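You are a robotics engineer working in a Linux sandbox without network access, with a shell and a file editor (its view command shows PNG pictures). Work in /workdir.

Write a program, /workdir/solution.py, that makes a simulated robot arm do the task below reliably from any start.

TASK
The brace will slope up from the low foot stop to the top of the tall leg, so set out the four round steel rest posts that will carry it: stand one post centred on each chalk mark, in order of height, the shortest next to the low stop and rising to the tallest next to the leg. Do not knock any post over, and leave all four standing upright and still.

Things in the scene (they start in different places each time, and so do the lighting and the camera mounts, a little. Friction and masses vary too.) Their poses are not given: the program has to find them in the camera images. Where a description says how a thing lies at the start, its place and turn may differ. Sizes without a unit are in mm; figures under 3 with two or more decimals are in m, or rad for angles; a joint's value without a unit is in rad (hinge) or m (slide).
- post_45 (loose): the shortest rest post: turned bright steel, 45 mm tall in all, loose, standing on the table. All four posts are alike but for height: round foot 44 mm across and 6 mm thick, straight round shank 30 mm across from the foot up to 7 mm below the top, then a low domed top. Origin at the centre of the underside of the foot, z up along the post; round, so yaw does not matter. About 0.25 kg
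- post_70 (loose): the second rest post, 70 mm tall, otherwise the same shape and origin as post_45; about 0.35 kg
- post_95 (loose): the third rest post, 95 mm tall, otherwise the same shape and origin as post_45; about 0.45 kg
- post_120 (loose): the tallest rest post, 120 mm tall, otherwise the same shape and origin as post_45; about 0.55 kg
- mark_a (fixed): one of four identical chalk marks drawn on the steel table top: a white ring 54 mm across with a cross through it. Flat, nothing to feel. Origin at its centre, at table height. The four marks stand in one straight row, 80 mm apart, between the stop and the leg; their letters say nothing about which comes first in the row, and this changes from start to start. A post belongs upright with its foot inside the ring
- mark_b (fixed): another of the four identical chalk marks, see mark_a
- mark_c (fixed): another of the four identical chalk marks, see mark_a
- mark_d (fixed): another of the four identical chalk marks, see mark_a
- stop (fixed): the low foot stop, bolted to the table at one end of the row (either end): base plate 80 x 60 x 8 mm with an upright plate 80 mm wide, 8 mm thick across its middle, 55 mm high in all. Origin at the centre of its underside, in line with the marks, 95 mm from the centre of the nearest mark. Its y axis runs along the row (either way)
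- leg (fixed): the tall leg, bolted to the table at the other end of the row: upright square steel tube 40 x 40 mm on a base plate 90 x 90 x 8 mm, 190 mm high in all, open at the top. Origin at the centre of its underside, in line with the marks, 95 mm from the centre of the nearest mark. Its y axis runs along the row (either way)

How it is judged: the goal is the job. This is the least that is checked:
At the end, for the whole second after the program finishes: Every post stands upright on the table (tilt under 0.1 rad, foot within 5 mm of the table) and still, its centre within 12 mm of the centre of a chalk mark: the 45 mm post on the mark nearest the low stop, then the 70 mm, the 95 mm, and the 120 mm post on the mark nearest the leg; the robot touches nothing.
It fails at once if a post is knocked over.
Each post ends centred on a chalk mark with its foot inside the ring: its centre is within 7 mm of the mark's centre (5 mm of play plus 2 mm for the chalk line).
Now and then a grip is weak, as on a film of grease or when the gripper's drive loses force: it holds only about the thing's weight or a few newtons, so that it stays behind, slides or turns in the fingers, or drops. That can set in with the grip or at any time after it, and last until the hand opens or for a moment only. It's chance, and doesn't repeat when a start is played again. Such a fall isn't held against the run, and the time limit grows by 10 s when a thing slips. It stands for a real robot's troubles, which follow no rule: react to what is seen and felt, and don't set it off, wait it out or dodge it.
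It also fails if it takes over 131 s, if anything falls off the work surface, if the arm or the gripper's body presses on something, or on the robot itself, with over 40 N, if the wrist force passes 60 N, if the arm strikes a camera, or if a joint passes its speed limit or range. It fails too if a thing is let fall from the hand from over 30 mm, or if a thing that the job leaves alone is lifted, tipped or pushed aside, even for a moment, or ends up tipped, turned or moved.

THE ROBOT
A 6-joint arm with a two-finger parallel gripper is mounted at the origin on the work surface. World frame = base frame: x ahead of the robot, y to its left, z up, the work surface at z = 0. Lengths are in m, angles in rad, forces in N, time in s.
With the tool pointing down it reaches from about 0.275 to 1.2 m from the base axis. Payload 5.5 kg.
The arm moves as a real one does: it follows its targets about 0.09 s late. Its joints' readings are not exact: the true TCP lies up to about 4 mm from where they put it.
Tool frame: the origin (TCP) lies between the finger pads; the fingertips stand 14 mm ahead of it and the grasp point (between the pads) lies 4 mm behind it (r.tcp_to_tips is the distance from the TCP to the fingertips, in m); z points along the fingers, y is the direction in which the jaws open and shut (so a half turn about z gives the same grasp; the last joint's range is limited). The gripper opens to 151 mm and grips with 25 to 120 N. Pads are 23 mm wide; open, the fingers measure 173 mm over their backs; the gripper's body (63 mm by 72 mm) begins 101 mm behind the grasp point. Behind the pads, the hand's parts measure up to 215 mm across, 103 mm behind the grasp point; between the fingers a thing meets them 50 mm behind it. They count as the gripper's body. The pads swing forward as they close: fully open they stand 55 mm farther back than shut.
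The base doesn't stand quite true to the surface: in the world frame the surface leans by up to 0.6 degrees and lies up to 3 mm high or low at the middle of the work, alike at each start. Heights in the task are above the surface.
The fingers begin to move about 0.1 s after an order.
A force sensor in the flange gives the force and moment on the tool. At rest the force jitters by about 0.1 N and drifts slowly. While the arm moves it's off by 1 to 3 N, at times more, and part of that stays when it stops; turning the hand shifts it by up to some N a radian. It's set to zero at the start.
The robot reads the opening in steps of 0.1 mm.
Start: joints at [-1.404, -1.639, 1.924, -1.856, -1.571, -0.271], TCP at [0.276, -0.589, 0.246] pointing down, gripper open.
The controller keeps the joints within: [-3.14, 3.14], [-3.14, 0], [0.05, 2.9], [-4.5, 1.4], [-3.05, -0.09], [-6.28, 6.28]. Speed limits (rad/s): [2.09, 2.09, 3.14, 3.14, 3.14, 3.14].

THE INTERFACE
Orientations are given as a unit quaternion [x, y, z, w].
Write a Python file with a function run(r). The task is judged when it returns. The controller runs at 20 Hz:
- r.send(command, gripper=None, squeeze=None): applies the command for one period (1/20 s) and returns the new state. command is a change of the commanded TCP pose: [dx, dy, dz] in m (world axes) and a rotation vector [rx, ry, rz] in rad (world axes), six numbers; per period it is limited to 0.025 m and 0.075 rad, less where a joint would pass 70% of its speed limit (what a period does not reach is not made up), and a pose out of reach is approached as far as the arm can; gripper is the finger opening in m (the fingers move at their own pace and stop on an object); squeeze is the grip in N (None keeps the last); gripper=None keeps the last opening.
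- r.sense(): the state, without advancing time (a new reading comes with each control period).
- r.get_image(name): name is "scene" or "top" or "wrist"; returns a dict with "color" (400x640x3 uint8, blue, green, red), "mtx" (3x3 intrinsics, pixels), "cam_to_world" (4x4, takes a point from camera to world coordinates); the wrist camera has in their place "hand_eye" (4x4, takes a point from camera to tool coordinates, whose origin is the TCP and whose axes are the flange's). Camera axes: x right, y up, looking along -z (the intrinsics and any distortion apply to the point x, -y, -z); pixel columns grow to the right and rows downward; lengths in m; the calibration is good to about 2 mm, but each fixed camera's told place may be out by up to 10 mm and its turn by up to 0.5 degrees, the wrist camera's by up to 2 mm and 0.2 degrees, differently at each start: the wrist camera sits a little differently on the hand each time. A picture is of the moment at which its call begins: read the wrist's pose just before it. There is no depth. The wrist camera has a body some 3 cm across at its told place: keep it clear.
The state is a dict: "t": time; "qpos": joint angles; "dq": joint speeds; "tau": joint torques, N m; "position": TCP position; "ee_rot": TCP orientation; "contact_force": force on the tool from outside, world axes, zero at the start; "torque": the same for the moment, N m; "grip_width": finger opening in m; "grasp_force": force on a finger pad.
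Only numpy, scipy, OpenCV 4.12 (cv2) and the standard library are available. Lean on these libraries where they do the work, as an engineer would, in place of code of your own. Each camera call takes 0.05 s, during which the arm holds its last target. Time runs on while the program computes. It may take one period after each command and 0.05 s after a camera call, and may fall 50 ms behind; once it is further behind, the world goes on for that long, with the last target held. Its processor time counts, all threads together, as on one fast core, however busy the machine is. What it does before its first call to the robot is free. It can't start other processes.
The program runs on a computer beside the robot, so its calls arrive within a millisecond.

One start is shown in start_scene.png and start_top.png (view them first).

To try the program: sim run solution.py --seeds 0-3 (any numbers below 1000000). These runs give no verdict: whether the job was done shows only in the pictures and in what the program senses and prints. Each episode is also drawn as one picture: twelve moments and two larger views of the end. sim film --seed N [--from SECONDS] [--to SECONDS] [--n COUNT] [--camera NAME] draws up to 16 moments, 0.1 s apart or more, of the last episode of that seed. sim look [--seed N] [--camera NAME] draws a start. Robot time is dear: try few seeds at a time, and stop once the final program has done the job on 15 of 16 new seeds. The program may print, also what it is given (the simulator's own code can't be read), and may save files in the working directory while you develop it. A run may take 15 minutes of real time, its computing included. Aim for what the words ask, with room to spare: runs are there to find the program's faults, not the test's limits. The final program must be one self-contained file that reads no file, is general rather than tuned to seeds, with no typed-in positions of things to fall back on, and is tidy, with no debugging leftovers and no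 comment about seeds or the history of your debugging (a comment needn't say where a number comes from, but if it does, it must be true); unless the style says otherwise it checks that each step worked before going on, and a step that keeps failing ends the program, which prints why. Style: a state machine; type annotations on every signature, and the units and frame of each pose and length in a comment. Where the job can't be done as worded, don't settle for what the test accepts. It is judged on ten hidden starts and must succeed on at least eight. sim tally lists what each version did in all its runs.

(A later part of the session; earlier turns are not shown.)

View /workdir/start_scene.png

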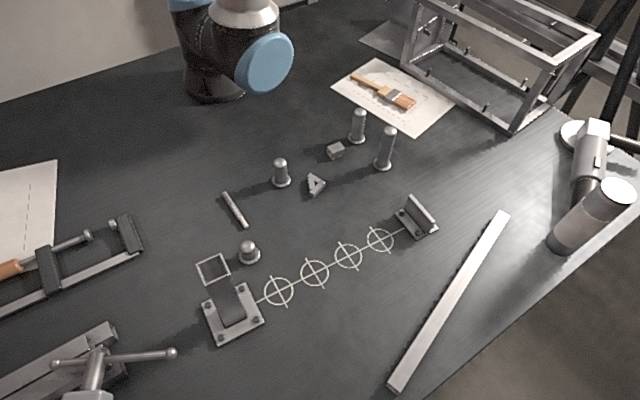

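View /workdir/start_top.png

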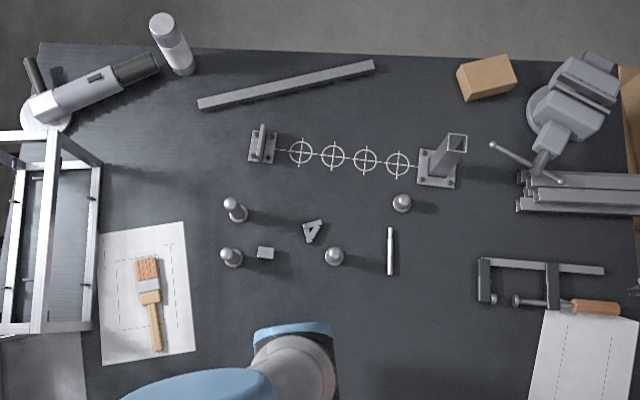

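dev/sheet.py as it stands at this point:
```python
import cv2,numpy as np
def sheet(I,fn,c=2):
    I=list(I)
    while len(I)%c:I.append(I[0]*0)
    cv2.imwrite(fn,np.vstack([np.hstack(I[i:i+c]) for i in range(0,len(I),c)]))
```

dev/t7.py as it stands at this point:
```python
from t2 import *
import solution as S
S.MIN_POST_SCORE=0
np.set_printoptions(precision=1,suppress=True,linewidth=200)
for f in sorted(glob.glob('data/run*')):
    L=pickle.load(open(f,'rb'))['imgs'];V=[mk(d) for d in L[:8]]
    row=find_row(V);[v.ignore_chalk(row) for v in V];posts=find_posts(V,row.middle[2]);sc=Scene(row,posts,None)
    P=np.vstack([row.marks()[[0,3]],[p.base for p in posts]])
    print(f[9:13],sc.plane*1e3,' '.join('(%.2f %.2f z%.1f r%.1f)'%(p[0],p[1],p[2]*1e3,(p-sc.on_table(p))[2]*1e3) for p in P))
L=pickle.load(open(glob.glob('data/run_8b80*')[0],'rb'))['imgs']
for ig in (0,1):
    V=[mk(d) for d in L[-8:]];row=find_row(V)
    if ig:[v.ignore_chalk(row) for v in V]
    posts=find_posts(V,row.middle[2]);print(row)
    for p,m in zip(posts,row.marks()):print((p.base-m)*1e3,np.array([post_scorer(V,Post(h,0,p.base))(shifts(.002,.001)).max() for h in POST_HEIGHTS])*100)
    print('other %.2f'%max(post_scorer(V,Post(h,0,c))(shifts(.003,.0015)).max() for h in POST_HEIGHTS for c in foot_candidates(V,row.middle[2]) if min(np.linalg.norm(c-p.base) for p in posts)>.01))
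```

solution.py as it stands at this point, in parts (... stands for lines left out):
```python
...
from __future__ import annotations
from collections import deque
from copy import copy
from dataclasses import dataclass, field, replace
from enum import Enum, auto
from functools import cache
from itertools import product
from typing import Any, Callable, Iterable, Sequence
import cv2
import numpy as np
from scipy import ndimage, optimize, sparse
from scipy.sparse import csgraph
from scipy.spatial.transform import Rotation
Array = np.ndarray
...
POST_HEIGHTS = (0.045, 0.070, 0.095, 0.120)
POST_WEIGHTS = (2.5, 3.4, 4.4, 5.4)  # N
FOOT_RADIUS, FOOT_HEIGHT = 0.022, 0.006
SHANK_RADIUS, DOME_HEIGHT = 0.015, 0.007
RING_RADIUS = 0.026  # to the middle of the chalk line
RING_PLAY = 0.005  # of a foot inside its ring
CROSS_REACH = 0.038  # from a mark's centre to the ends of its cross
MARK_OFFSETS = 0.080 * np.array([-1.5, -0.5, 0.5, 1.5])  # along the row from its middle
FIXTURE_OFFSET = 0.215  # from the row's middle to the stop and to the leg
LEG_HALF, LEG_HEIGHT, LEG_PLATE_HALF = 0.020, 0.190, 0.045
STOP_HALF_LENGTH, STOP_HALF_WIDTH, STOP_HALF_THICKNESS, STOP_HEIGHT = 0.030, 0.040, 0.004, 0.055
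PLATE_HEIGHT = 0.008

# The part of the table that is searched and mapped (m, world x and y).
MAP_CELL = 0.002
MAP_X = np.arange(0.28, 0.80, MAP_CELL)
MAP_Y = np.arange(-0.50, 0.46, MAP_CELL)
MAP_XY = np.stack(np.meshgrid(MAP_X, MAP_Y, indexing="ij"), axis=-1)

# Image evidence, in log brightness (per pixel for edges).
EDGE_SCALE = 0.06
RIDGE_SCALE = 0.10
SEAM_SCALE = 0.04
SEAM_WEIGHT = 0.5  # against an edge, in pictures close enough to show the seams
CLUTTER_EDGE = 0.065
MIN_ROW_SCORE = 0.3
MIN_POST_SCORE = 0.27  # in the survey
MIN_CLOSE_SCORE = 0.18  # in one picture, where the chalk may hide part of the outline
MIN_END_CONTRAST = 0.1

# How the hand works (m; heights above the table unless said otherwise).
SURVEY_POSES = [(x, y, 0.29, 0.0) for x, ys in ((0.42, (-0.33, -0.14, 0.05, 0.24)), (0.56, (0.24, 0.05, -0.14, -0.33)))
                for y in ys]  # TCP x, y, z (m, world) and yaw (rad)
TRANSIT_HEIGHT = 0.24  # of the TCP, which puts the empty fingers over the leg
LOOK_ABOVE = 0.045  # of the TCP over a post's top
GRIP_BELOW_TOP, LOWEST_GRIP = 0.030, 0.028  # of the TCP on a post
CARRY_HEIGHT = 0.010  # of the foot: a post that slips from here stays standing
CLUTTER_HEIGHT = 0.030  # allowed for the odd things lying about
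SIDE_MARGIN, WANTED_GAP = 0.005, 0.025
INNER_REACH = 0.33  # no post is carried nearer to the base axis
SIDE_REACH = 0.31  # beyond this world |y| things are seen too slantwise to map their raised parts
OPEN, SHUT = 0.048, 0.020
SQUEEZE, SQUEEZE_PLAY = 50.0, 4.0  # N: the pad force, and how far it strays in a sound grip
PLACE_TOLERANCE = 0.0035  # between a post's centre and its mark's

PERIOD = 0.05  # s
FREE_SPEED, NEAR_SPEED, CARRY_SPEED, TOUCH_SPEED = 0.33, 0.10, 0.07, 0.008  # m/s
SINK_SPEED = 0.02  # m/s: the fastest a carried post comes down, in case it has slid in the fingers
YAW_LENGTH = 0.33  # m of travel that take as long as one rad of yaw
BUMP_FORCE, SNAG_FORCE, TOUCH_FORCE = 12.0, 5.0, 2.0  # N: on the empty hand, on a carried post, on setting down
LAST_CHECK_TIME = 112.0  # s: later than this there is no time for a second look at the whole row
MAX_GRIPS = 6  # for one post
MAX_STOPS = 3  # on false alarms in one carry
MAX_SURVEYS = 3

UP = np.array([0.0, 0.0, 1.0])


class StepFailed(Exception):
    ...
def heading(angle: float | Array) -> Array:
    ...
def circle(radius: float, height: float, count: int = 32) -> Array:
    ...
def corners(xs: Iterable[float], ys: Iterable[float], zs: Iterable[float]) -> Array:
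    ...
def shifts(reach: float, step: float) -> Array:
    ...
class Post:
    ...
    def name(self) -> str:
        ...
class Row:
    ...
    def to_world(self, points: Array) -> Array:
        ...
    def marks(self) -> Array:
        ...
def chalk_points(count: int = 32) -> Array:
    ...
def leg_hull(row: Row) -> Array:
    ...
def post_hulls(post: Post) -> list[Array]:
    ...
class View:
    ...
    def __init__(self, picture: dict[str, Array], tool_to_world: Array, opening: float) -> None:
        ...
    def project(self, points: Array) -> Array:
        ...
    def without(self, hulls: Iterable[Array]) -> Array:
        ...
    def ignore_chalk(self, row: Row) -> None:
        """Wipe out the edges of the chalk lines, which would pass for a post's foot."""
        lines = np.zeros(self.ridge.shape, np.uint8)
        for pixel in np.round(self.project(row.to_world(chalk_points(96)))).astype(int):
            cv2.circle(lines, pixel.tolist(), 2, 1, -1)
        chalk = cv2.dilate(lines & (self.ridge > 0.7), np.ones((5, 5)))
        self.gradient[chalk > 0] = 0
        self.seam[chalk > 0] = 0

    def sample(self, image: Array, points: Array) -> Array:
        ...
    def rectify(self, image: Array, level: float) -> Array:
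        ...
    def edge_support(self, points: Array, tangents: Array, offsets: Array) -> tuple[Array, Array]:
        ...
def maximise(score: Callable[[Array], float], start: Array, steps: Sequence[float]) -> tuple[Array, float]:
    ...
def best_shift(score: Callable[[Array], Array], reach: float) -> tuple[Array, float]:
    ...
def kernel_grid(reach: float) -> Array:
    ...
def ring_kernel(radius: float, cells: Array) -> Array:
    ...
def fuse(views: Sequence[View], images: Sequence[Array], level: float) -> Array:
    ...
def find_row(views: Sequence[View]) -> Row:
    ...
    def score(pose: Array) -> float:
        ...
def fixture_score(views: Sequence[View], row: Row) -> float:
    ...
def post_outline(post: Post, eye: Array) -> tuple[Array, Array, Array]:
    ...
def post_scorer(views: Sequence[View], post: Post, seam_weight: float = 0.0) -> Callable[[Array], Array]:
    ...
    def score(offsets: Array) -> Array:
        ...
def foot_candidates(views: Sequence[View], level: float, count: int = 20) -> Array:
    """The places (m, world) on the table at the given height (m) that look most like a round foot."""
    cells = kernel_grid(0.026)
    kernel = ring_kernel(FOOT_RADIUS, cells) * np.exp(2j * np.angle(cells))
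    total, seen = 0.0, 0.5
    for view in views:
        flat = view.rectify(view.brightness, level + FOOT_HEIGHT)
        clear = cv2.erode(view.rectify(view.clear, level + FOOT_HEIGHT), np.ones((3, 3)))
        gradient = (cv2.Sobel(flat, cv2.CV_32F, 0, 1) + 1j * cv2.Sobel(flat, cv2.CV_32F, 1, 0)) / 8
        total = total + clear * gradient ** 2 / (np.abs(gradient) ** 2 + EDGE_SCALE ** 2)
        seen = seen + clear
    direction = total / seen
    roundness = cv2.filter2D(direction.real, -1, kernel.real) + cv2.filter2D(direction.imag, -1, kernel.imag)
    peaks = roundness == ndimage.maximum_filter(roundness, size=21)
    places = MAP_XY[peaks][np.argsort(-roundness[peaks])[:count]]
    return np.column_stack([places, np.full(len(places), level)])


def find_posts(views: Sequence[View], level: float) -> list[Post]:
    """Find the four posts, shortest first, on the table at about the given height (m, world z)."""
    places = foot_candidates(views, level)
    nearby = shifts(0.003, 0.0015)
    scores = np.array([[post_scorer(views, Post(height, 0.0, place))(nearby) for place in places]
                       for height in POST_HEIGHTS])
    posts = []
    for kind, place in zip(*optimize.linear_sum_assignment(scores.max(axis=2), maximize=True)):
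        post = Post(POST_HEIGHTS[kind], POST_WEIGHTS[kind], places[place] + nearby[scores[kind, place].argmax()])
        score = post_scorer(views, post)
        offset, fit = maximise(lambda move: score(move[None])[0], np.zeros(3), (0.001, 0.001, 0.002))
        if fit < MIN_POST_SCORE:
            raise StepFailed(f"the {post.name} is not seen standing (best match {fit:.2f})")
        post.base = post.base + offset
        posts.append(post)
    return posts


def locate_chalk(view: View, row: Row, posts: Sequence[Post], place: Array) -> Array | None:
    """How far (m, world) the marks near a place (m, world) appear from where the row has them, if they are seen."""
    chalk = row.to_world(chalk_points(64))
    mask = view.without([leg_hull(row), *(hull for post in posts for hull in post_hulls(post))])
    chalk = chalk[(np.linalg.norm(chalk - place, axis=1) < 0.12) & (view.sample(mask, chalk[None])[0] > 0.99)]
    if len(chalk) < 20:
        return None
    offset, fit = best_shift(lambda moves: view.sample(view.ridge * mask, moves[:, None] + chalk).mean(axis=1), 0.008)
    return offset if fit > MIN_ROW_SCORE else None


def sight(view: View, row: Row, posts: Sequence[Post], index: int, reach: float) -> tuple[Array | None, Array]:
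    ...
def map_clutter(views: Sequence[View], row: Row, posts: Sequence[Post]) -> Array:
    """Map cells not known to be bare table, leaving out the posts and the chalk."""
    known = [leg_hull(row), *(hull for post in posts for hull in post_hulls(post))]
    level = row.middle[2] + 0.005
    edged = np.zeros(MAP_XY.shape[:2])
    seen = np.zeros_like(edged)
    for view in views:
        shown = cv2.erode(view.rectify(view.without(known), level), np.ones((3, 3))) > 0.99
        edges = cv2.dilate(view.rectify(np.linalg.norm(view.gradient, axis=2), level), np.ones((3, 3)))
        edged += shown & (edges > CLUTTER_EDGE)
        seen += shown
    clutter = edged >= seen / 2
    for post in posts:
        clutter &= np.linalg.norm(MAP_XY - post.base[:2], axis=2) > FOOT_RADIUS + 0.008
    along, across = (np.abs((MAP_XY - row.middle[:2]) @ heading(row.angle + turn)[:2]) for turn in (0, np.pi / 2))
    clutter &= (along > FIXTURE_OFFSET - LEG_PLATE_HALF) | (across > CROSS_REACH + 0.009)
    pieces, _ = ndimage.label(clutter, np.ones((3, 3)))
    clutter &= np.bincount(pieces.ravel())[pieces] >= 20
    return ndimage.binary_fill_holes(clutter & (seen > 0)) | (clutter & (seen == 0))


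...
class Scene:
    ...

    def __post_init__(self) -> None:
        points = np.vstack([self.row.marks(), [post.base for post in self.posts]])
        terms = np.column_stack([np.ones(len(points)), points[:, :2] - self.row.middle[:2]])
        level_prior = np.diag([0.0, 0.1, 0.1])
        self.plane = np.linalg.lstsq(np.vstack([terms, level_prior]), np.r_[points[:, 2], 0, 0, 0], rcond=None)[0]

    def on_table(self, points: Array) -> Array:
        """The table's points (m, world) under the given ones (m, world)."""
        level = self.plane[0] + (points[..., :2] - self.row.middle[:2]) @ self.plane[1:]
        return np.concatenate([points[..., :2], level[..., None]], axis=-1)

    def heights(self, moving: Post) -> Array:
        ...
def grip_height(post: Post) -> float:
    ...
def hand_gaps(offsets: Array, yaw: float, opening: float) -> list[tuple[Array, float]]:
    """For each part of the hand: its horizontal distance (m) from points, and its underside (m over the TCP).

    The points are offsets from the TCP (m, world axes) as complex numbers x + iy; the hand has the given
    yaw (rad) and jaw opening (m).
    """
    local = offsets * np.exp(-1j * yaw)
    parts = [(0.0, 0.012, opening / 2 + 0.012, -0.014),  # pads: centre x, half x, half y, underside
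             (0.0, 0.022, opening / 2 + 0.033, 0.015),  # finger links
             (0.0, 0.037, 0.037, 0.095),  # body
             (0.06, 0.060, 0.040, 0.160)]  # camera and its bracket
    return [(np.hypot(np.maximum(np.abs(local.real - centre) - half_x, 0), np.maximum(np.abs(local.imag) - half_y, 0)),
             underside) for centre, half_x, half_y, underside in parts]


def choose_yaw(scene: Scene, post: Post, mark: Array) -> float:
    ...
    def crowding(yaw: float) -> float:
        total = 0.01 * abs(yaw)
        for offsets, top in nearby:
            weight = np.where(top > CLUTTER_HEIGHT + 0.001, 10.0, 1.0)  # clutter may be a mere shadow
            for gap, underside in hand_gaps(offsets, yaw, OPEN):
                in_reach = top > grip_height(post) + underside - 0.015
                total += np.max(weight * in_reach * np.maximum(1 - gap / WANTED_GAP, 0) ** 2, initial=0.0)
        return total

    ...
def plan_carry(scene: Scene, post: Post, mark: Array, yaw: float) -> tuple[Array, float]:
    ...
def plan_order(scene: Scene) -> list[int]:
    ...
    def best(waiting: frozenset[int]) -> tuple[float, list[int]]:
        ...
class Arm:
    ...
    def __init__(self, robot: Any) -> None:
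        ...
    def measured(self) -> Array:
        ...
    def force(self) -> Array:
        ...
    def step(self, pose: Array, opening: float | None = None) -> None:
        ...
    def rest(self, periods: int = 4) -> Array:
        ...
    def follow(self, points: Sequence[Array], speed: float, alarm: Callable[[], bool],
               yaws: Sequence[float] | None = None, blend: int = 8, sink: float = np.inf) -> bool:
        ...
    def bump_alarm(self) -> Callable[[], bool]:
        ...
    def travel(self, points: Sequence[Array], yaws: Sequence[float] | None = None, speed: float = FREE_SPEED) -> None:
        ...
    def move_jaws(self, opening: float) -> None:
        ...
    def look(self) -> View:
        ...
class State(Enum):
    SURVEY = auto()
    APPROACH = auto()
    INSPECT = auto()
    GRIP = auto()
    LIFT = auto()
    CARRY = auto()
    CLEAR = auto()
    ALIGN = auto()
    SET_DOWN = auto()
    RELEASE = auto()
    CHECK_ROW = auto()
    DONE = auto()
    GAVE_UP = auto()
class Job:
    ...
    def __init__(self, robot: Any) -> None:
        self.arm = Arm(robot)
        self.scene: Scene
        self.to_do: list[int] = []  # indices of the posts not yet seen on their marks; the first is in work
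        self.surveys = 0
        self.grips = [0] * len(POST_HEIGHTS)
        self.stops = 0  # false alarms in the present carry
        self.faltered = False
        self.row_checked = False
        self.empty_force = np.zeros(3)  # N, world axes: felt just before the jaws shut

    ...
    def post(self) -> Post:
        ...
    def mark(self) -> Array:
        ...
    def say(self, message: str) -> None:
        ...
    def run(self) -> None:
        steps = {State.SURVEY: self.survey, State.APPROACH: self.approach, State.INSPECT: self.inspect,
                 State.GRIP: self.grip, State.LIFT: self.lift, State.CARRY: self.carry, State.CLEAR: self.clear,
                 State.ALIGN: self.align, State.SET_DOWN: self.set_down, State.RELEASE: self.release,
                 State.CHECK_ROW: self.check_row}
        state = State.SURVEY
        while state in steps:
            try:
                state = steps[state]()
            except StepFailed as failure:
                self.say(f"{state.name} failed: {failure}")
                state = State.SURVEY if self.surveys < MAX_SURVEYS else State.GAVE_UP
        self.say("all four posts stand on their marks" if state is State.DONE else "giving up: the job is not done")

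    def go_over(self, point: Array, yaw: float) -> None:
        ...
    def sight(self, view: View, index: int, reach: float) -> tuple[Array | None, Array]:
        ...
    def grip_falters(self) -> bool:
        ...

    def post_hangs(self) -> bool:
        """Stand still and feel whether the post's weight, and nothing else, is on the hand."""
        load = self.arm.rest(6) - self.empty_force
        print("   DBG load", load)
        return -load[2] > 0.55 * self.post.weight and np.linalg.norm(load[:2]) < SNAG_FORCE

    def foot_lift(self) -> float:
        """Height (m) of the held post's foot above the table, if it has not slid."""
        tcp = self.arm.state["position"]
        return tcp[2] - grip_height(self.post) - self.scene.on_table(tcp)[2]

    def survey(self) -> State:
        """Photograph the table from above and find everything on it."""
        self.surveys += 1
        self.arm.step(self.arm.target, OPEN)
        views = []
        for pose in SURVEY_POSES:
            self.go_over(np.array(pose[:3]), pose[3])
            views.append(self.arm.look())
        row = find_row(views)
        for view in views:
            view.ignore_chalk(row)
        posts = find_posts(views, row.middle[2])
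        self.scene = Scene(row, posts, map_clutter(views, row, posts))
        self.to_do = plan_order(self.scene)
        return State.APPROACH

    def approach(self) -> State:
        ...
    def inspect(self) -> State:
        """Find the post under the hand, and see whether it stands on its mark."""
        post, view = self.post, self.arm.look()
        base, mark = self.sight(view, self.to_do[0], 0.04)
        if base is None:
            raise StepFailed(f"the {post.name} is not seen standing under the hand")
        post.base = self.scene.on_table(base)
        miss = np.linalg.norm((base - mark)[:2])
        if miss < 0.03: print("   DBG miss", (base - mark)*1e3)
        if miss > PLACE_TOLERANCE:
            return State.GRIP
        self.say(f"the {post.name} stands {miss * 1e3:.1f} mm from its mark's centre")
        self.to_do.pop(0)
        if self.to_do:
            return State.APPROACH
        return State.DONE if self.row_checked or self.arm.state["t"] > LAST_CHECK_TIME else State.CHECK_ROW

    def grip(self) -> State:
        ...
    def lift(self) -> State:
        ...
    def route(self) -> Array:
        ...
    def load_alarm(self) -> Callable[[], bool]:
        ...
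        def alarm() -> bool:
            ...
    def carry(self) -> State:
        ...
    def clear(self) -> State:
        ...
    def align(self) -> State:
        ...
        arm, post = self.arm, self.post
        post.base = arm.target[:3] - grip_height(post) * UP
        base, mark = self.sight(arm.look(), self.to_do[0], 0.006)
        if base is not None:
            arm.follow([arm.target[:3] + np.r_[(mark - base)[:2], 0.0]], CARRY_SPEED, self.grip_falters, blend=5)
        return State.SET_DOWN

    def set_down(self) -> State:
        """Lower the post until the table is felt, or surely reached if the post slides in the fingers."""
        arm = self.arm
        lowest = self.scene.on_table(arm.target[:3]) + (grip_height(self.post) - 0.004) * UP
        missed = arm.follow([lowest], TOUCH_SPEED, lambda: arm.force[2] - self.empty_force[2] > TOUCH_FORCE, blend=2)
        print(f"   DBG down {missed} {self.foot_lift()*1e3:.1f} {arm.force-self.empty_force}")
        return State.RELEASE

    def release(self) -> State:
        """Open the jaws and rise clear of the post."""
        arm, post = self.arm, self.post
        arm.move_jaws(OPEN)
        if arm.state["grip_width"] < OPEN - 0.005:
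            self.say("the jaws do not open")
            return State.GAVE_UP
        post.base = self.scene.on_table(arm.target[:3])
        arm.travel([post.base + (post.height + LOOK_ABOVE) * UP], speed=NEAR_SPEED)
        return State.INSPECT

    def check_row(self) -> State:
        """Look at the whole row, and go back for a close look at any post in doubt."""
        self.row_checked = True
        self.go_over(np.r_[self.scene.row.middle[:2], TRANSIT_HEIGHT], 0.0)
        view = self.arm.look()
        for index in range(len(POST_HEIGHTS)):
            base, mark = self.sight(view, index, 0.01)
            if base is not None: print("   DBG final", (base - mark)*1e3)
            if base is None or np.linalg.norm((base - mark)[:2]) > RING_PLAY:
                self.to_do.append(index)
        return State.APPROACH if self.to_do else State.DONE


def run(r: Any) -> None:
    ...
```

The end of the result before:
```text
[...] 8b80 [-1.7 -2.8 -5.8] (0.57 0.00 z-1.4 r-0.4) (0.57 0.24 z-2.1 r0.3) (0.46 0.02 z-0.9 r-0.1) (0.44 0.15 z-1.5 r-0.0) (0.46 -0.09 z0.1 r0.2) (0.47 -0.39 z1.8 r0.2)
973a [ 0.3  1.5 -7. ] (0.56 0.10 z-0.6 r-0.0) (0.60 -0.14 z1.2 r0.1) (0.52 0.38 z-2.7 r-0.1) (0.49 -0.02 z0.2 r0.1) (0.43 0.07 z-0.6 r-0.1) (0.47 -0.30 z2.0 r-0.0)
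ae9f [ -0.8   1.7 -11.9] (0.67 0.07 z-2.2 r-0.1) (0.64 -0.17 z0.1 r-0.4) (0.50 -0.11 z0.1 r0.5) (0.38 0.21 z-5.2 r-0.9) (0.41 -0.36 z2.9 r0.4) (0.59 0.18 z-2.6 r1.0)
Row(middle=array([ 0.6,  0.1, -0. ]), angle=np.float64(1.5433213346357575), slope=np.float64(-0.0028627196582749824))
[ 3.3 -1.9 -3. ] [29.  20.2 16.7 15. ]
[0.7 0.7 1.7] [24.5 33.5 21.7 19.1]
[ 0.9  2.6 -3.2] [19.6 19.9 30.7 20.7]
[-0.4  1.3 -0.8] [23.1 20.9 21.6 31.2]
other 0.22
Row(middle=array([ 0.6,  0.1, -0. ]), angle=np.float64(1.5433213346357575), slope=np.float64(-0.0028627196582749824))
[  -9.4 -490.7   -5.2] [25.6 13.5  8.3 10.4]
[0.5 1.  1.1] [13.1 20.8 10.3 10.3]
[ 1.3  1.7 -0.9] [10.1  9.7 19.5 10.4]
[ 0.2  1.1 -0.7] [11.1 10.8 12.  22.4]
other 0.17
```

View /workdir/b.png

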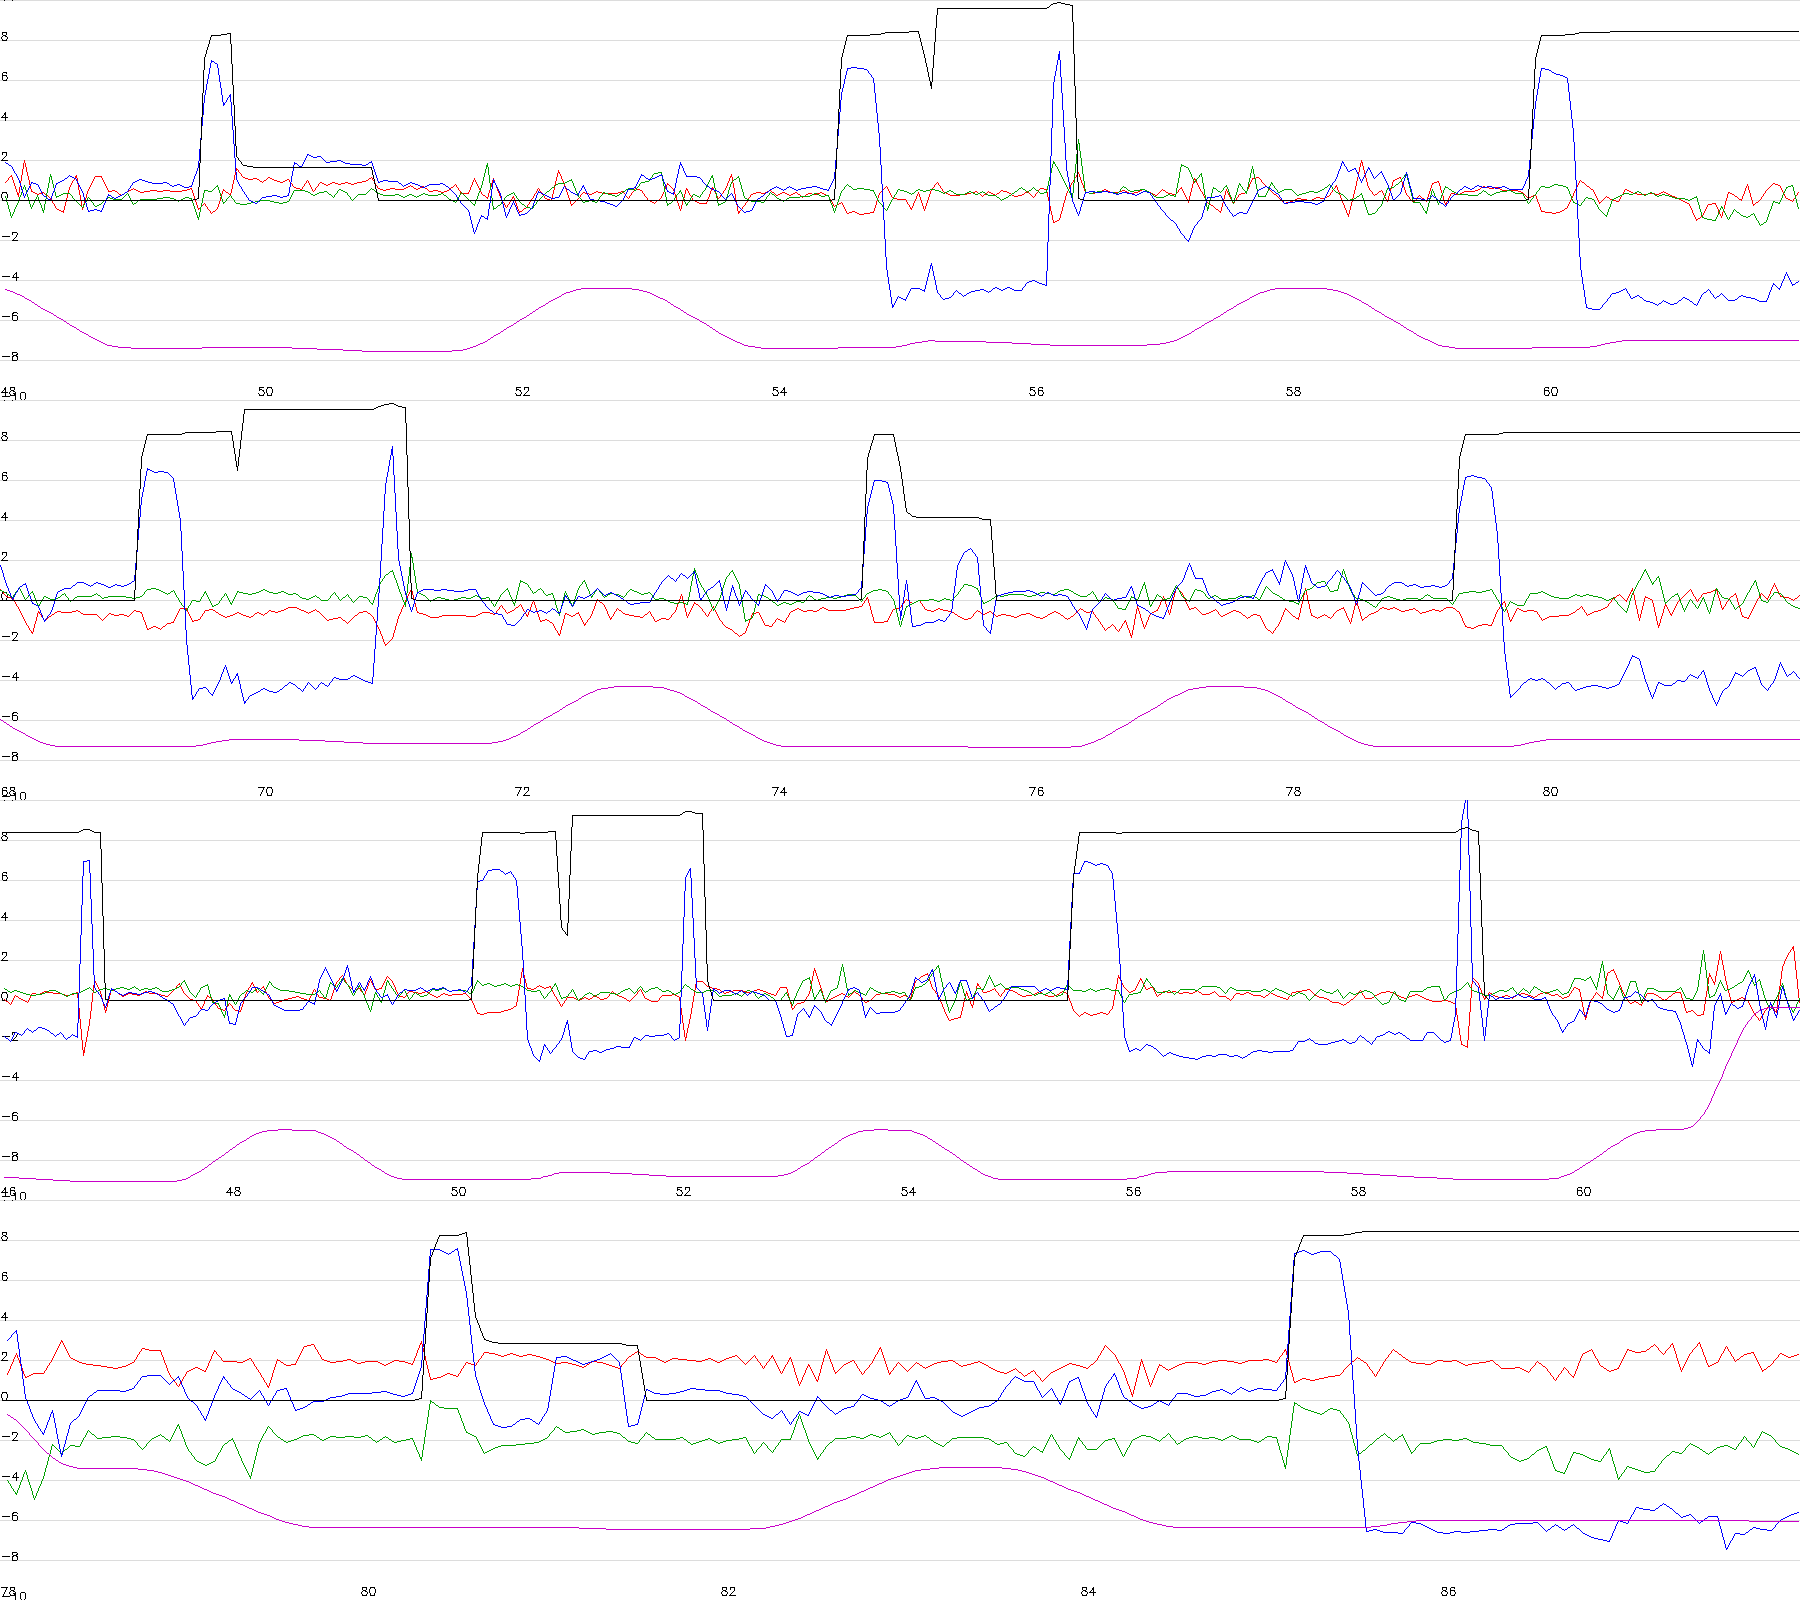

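```bash
cd /workdir; python3 - <<'E'
def rep(a,b):
    global s
    assert a in s,a
    s=s.replace(a,b)
s=open('dev/part1.py').read()
rep("np.arange(0.28, 0.80","np.arange(0.24, 0.80");rep("np.arange(-0.50, 0.46","np.arange(-0.50, 0.50")
a=s.index("SURVEY_POSES =");b=s.index("TRANSIT_HEIGHT =")
s=s[:a]+'''SURVEY_YS = (-0.33, -0.12, 0.09, 0.30)  # world y of the TCP for the pictures of each of two lanes
SURVEY_POINTS = np.array([(0.38, y, 0.29) for y in SURVEY_YS] + [(0.55, y, 0.29) for y in SURVEY_YS[::-1]])  # world
'''+s[b:]
rep("MAX_GRIPS = 6","MAX_GRIPS = 8")
rep("OPEN, SHUT =","CAMERA_REACH = 0.12  # from the TCP along tool x\nCAMERA_SIDE_REACH = 0.42  # world |y| within which the camera is kept, for the same reason\nOPEN, SHUT =")
a=s.index("def find_posts");b=s.index("def locate_chalk")
s=s[:a]+'''def find_posts(views: Sequence[View], level: float, known: dict[int, Post]) -> list[Post]:
    """The four posts, shortest first: those known (by index), and the rest found near a height (m, world z)."""
    places = [place for place in foot_candidates(views, level)
              if all(np.linalg.norm(place - post.base) > FOOT_RADIUS for post in known.values())]
    kinds = [kind for kind in range(len(POST_HEIGHTS)) if kind not in known]
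    nearby = shifts(0.003, 0.0015)
    scores = np.array([[post_scorer(views, Post(POST_HEIGHTS[kind], POST_WEIGHTS[kind], place))(nearby)
                        for place in places] for kind in kinds])
    posts = dict(known)
    for line, column in zip(*optimize.linear_sum_assignment(scores.max(axis=2), maximize=True)):
        kind = kinds[line]
        post = Post(POST_HEIGHTS[kind], POST_WEIGHTS[kind], places[column] + nearby[scores[line, column].argmax()])
        score = post_scorer(views, post)
        offset, fit = maximise(lambda move: score(move[None])[0], np.zeros(3), (0.001, 0.001, 0.002))
        if fit < MIN_POST_SCORE:
            raise StepFailed(f"the {post.name} is not seen standing (best match {fit:.2f})")
        posts[kind] = replace(post, base=post.base + offset)
    return [posts[kind] for kind in sorted(posts)]


'''+s[b:]
open('dev/part1.py','w').write(s)
s=open('dev/part2.py').read()
a=s.index("        level_prior =");b=s.index("    def on_table")
s=s[:a]+'''
        def misfit(plane: Array) -> Array:
            return np.r_[terms @ plane - points[:, 2], 0.1 * plane[1:]]  # the last two favour a level table

        self.plane = optimize.least_squares(misfit, np.zeros(3), loss="cauchy", f_scale=0.0015, x_scale=0.01).x

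'''+s[b:]
rep("        total = 0.01 * abs(yaw)\n","        camera_y = max(abs(place[1] + CAMERA_REACH * np.sin(yaw)) for place in (post.base, mark))\n        total = 0.01 * abs(yaw) + max(camera_y - CAMERA_SIDE_REACH, 0) / WANTED_GAP\n")
rep("(0.06, 0.060, 0.040, 0.160)","(CAMERA_REACH / 2, CAMERA_REACH / 2, 0.040, 0.160)")
a=s.index("        for pose in SURVEY_POSES");b=s.index("        return State.APPROACH",a)
s=s[:a]+'''        for point in SURVEY_POINTS:
            self.go_over(point, 0.0)
            views.append(self.arm.look())
        row = self.scene.row if self.placed else find_row(views)
        posts = find_posts(views, row.middle[2], {index: self.scene.posts[index] for index in self.placed})
        self.scene = Scene(row, posts, map_clutter(views, row, posts))
        self.to_do = [index for index in plan_order(self.scene) if index not in self.placed]
'''+s[b:]
rep("        self.surveys = 0\n","        self.placed: set[int] = set()  # indices of the others\n        self.surveys = 0\n")
rep("        self.to_do.pop(0)\n","        self.placed.add(self.to_do.pop(0))\n")
rep("                self.to_do.append(index)\n","                self.placed.remove(index)\n                self.to_do.append(index)\n")
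a=s.index("    def set_down");b=s.index("    def release")
s=s[:a]+'''    def set_down(self) -> State:
        """Lower the post until the table is felt, or has taken the weight of a post that slides in the fingers."""
        arm = self.arm
        standing = self.scene.on_table(arm.target[:3]) + grip_height(self.post) * UP

        def touched() -> bool:
            return arm.force[2] - self.empty_force[2] > TOUCH_FORCE

        for depth in (0.004, 0.008, 0.012):
            if not arm.follow([standing - depth * UP], TOUCH_SPEED, touched, blend=2) or not self.post_hangs():
                print(f"   DBG down {depth} {(arm.target[2]-standing[2])*1e3:.1f} {arm.force-self.empty_force}")
                return State.RELEASE
        self.say(f"no table is felt under the {self.post.name}")
        return State.GAVE_UP

'''+s[b:]
a=s.index("    def foot_lift");b=s.index("    def survey")
s=s[:a]+s[b:]
rep('''                state = State.SURVEY if self.surveys < MAX_SURVEYS else State.GAVE_UP''','''                again = self.surveys < MAX_SURVEYS and len(self.placed) < len(POST_HEIGHTS)
                state = State.SURVEY if again else State.GAVE_UP''')
open('dev/part2.py','w').write(s)
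for f in ('t2','t7'):
    s=open(f'dev/{f}.py').read();s=s.replace("find_posts(V,row.middle[2])","find_posts(V,row.middle[2],{})").replace("[v.ignore_chalk(row) for v in V];posts","posts");open(f'dev/{f}.py','w').write(s)
E
cat dev/part1.py dev/part2.py > solution.py; cat solution.py dev/wrap.py > dev/logged.py
python3 dev/t7.py | head -7; python3 dev/t2.py data/run*
```

View /workdir/a.png

```text
0593 [-1.7  3.8 -6.4] (0.62 0.10 z-2.2 r0.1) (0.56 -0.13 z-1.1 r-0.1) (0.38 0.19 z-3.7 r0.1) (0.33 0.33 z-10.3 r-5.4) (0.42 -0.13 z-0.5 r1.0) (0.40 -0.36 z-0.6 r-0.4)
2fc4 [-0.8 -0.2 -9.1] (0.68 -0.04 z0.3 r0.1) (0.62 0.19 z-2.0 r-0.1) (0.41 -0.36 z3.2 r0.1) (0.47 0.20 z-2.0 r-0.1) (0.44 -0.09 z0.7 r0.0) (0.56 0.17 z-1.7 r-0.0)
5547 [-0.5  2.4 -9.5] (0.63 -0.10 z0.1 r-0.6) (0.59 0.14 z-1.0 r0.7) (0.43 0.27 z-4.1 r-0.8) (0.44 0.09 z-1.4 r0.1) (0.53 -0.20 z1.5 r0.1) (0.38 -0.31 z2.2 r0.1)
6515 [-0.3  0.7 -8. ] (0.62 -0.14 z0.1 r-0.5) (0.60 0.10 z-0.9 r0.4) (0.35 0.38 z-4.0 r-0.3) (0.46 -0.01 z-0.2 r0.3) (0.49 -0.26 z1.7 r0.2) (0.47 -0.12 z0.4 r0.1)
8b80 [-1.7 -2.8 -5.9] (0.57 0.00 z-1.4 r-0.5) (0.57 0.24 z-2.1 r0.3) (0.46 0.02 z-0.9 r-0.1) (0.44 0.15 z-1.5 r-0.0) (0.46 -0.09 z0.1 r0.2) (0.47 -0.39 z1.8 r0.2)
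973a [ 0.3  1.5 -7. ] (0.56 0.10 z-0.6 r-0.0) (0.60 -0.14 z1.2 r0.1) (0.52 0.38 z-2.7 r-0.1) (0.49 -0.02 z0.2 r0.1) (0.43 0.07 z-0.6 r-0.1) (0.47 -0.30 z2.0 r-0.0)
ae9f [ -0.9   1.3 -12.1] (0.67 0.07 z-2.2 r0.0) (0.64 -0.17 z0.1 r-0.4) (0.50 -0.11 z0.1 r0.5) (0.38 0.21 z-5.2 r-0.9) (0.41 -0.36 z2.9 r0.3) (0.59 0.18 z-2.6 r1.0)
  cls [[0.44, 0.27, 0.23, 0.27], [0.24, 0.36, 0.21, 0.21], [0.3, 0.3, 0.47, 0.27], [0.32, 0.34, 0.35, 0.52]] other 0.31 ends 0.52 0.11
run_0593_1870.pkl 3.3s | 1  -59 0.46m h0.040 0.11s | 0  -90 0.36m h0.026 0.11s | 2   45 0.21m h0.010 0.11s | 3   45 0.47m h0.010 0.11s [-0.0017  0.0038 -0.0064]
  cls [[0.5, 0.24, 0.28, 0.29], [0.35, 0.52, 0.3, 0.28], [0.36, 0.34, 0.55, 0.31], [0.36, 0.36, 0.38, 0.54]] other 0.23 ends 0.54 0.07
run_2fc4_1395.pkl 2.9s | 0   90 0.56m h0.026 0.09s | 3  -59 0.07m h0.010 0.09s | 2  -45 0.31m h0.010 0.09s | 1   75 0.53m h0.010 0.09s [-0.0008 -0.0002 -0.0091]
  cls [[0.49, 0.27, 0.22, 0.24], [0.35, 0.56, 0.3, 0.29], [0.35, 0.38, 0.52, 0.34], [0.36, 0.39, 0.42, 0.61]] other 0.23 ends 0.56 0.08
run_5547_1829.pkl 2.7s | 0  -75 0.61m h0.010 0.09s | 3  -59 0.60m h0.010 0.09s | 1   75 0.23m h0.010 0.09s | 2  -45 0.55m h0.010 0.09s [-0.0005  0.0024 -0.0095]
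  cls [[0.38, 0.22, 0.22, 0.23], [0.36, 0.55, 0.3, 0.29], [0.33, 0.4, 0.56, 0.34], [0.34, 0.34, 0.33, 0.53]] other 0.22 ends 0.57 0.05
run_6515_1496.pkl 2.7s | 0  -75 0.68m h0.040 0.09s | 3  -59 0.26m h0.010 0.09s | 2  -59 0.52m h0.010 0.09s | 1   59 0.17m h0.010 0.09s [-0.0003  0.0007 -0.008 ]
  cls [[0.44, 0.23, 0.24, 0.21], [0.33, 0.5, 0.31, 0.3], [0.31, 0.32, 0.44, 0.29], [0.3, 0.33, 0.36, 0.48]] other 0.21 ends 0.53 0.05
run_8b80_2150.pkl 2.7s | 0   75 0.12m h0.010 0.08s | 3   59 0.73m h0.010 0.09s | 2  -59 0.28m h0.010 0.09s | 1   59 0.15m h0.010 0.08s [-0.0017 -0.0028 -0.0059]
  cls [[0.54, 0.34, 0.32, 0.29], [0.34, 0.56, 0.32, 0.32], [0.32, 0.36, 0.59, 0.31], [0.35, 0.39, 0.41, 0.55]] other 0.23 ends 0.56 0.07
run_973a_1348.pkl 2.8s | 1   45 0.12m h0.010 0.09s | 0  -75 0.46m h0.026 0.09s | 2  -45 0.24m h0.010 0.09s | 3  -59 0.49m h0.010 0.09s [ 0.0003  0.0015 -0.007 ]
  cls [[0.49, 0.29, 0.26, 0.27], [0.33, 0.56, 0.33, 0.34], [0.34, 0.36, 0.58, 0.35], [0.34, 0.35, 0.37, 0.49]] other 0.24 ends 0.56 0.11
run_ae9f_1485.pkl 2.9s | 0   75 0.25m h0.010 0.09s | 2    0 0.39m h0.010 0.09s | 3   59 0.50m h0.010 0.10s | 1  -90 0.50m h0.010 0.09s [-0.0009  0.0013 -0.0121]
```

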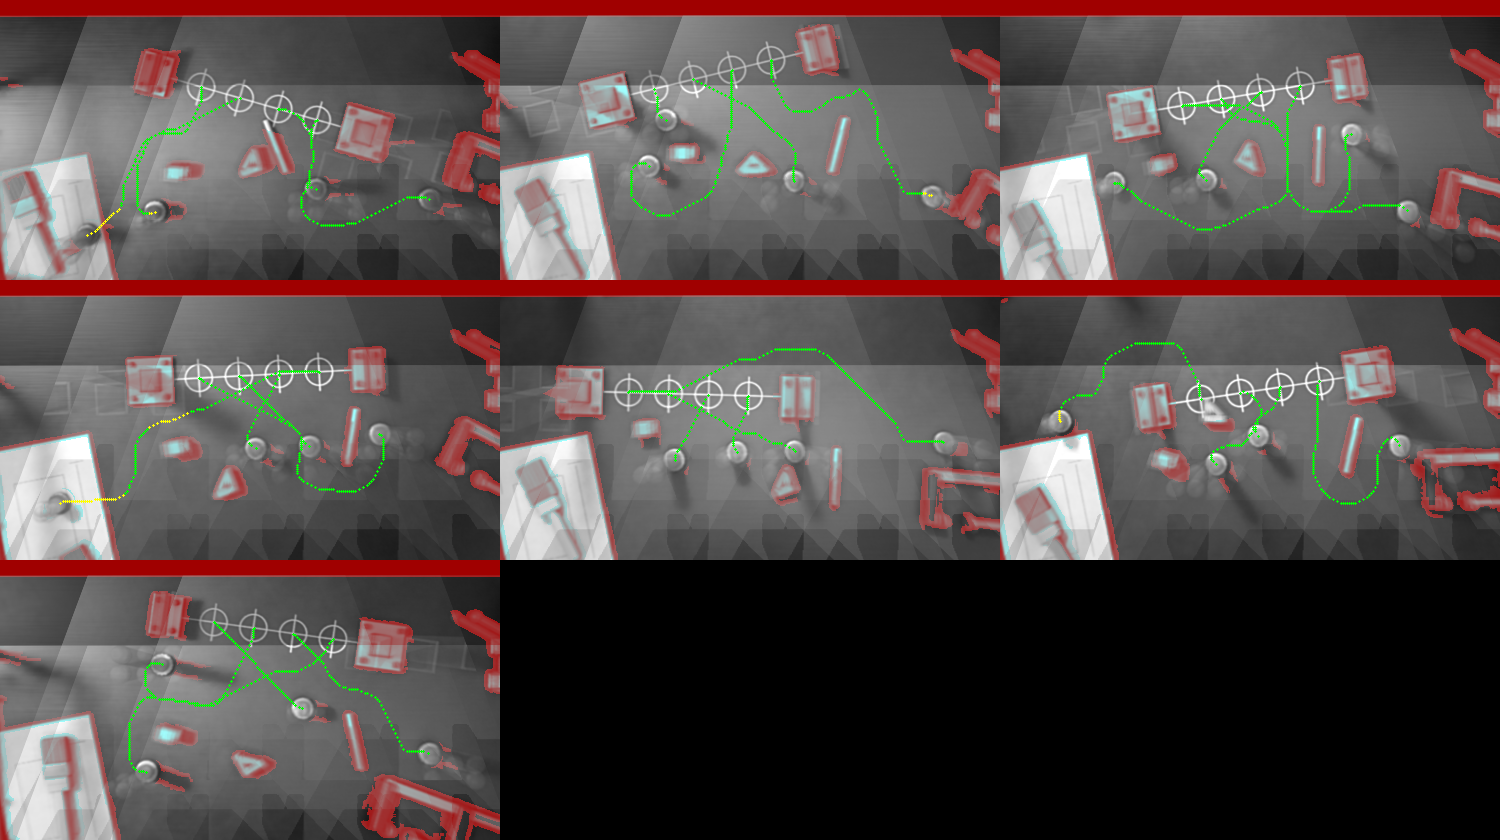

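```bash
cd /workdir; python3 - <<'E'
def rep(a,b):
    global s
    assert a in s,a
    s=s.replace(a,b)
s=open('dev/part1.py').read()
rep('''        for pixel in np.round(self.project(row.to_world(chalk_points(96)))).astype(int):''','''        spine = corners(np.linspace(-FIXTURE_OFFSET, FIXTURE_OFFSET, 200), [0], [0])  # joins the crosses
        for pixel in np.round(self.project(row.to_world(np.vstack([chalk_points(96), spine])))).astype(int):''')
rep("which would pass for a post's foot.","which would pass for those of a thing.")
rep("    for view in views:\n        shown =","    for view in views:\n        view.ignore_chalk(row)\n        shown =")
a=s.index("    for post in posts:\n        clutter &=");b=s.index("    pieces, _ =")
s=s[:a]+'''    for place in [*(post.base for post in posts), *row.marks()]:
        clutter &= np.linalg.norm(MAP_XY - place[:2], axis=2) > FOOT_RADIUS + 0.008
'''+s[b:]
open('dev/part1.py','w').write(s)
E
cat dev/part1.py dev/part2.py > solution.py; python3 dev/t2.py data/run* data/old/run_[34b][4cb]*| grep -v cls
python3 - <<'E'
import pickle,glob,cv2,sys
sys.path.insert(0,'dev');from sheet import *
L=pickle.load(open(glob.glob('data/run_973a*')[0],'rb'))['imgs']
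sheet([cv2.resize(d['color'][60:260,180:500],None,fx=2,fy=2) for d in (L[5],L[12],L[13],L[-1])],'b.png')
E
```

View /workdir/a.png

View /workdir/b.png

```text
run_0593_1870.pkl 2.9s | 1  -59 0.46m h0.040 0.09s | 0  -90 0.36m h0.026 0.09s | 2   45 0.22m h0.010 0.09s | 3   45 0.48m h0.010 0.09s [-0.0017  0.0038 -0.0064]
run_2fc4_1395.pkl 2.7s | 0   90 0.56m h0.026 0.08s | 3  -59 0.08m h0.010 0.08s | 2  -45 0.31m h0.010 0.08s | 1   75 0.53m h0.010 0.08s [-0.0008 -0.0002 -0.0091]
run_5547_1829.pkl 2.6s | 0  -75 0.61m h0.010 0.08s | 3  -59 0.60m h0.010 0.08s | 1   75 0.23m h0.010 0.08s | 2  -45 0.55m h0.010 0.08s [-0.0005  0.0024 -0.0095]
run_6515_1496.pkl 2.6s | 0  -75 0.94m h0.040 0.08s | 3  -59 0.27m h0.010 0.09s | 2  -59 0.52m h0.010 0.09s | 1   59 0.17m h0.010 0.09s [-0.0003  0.0007 -0.008 ]
run_8b80_2150.pkl 2.7s | 3   59 0.73m h0.010 0.09s | 0   75 0.12m h0.010 0.09s | 2  -59 0.28m h0.010 0.09s | 1   59 0.15m h0.010 0.09s [-0.0017 -0.0028 -0.0059]
run_973a_1348.pkl 2.8s | 0  -90 0.48m h0.026 0.09s | 1  -45 0.10m h0.014 0.08s | 2  -45 0.24m h0.010 0.09s | 3  -59 0.49m h0.010 0.09s [ 0.0003  0.0015 -0.007 ]
run_ae9f_1485.pkl 2.8s | 0   75 0.25m h0.010 0.10s | 2    0 0.39m h0.010 0.09s | 3   59 0.50m h0.010 0.09s | 1  -90 0.50m h0.010 0.09s [-0.0009  0.0013 -0.0121]
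old/run_34f6_1563.pkl 2.8s | 0   59 0.09m h0.010 0.09s | 3   59 0.69m h0.010 0.09s | 2   45 0.61m h0.010 0.09s | 1  -59 0.57m h0.010 0.09s [ 0.0003  0.0001 -0.0073]
old/run_4cc5_1447.pkl 2.7s | 0  -75 0.51m h0.010 0.08s | 2    0 0.64m h0.010 0.08s | 1  -90 0.29m h0.040 0.08s | 3   59 0.19m h0.010 0.08s [-0.0018 -0.001  -0.0095]
old/run_bb1e_1348.pkl 2.7s | 3  -59 0.35m h0.010 0.08s | 0  -90 0.16m h0.026 0.08s | 1   75 0.26m h0.010 0.08s | 2   59 0.37m h0.010 0.09s [-0.0023 -0.0009 -0.0091]
```

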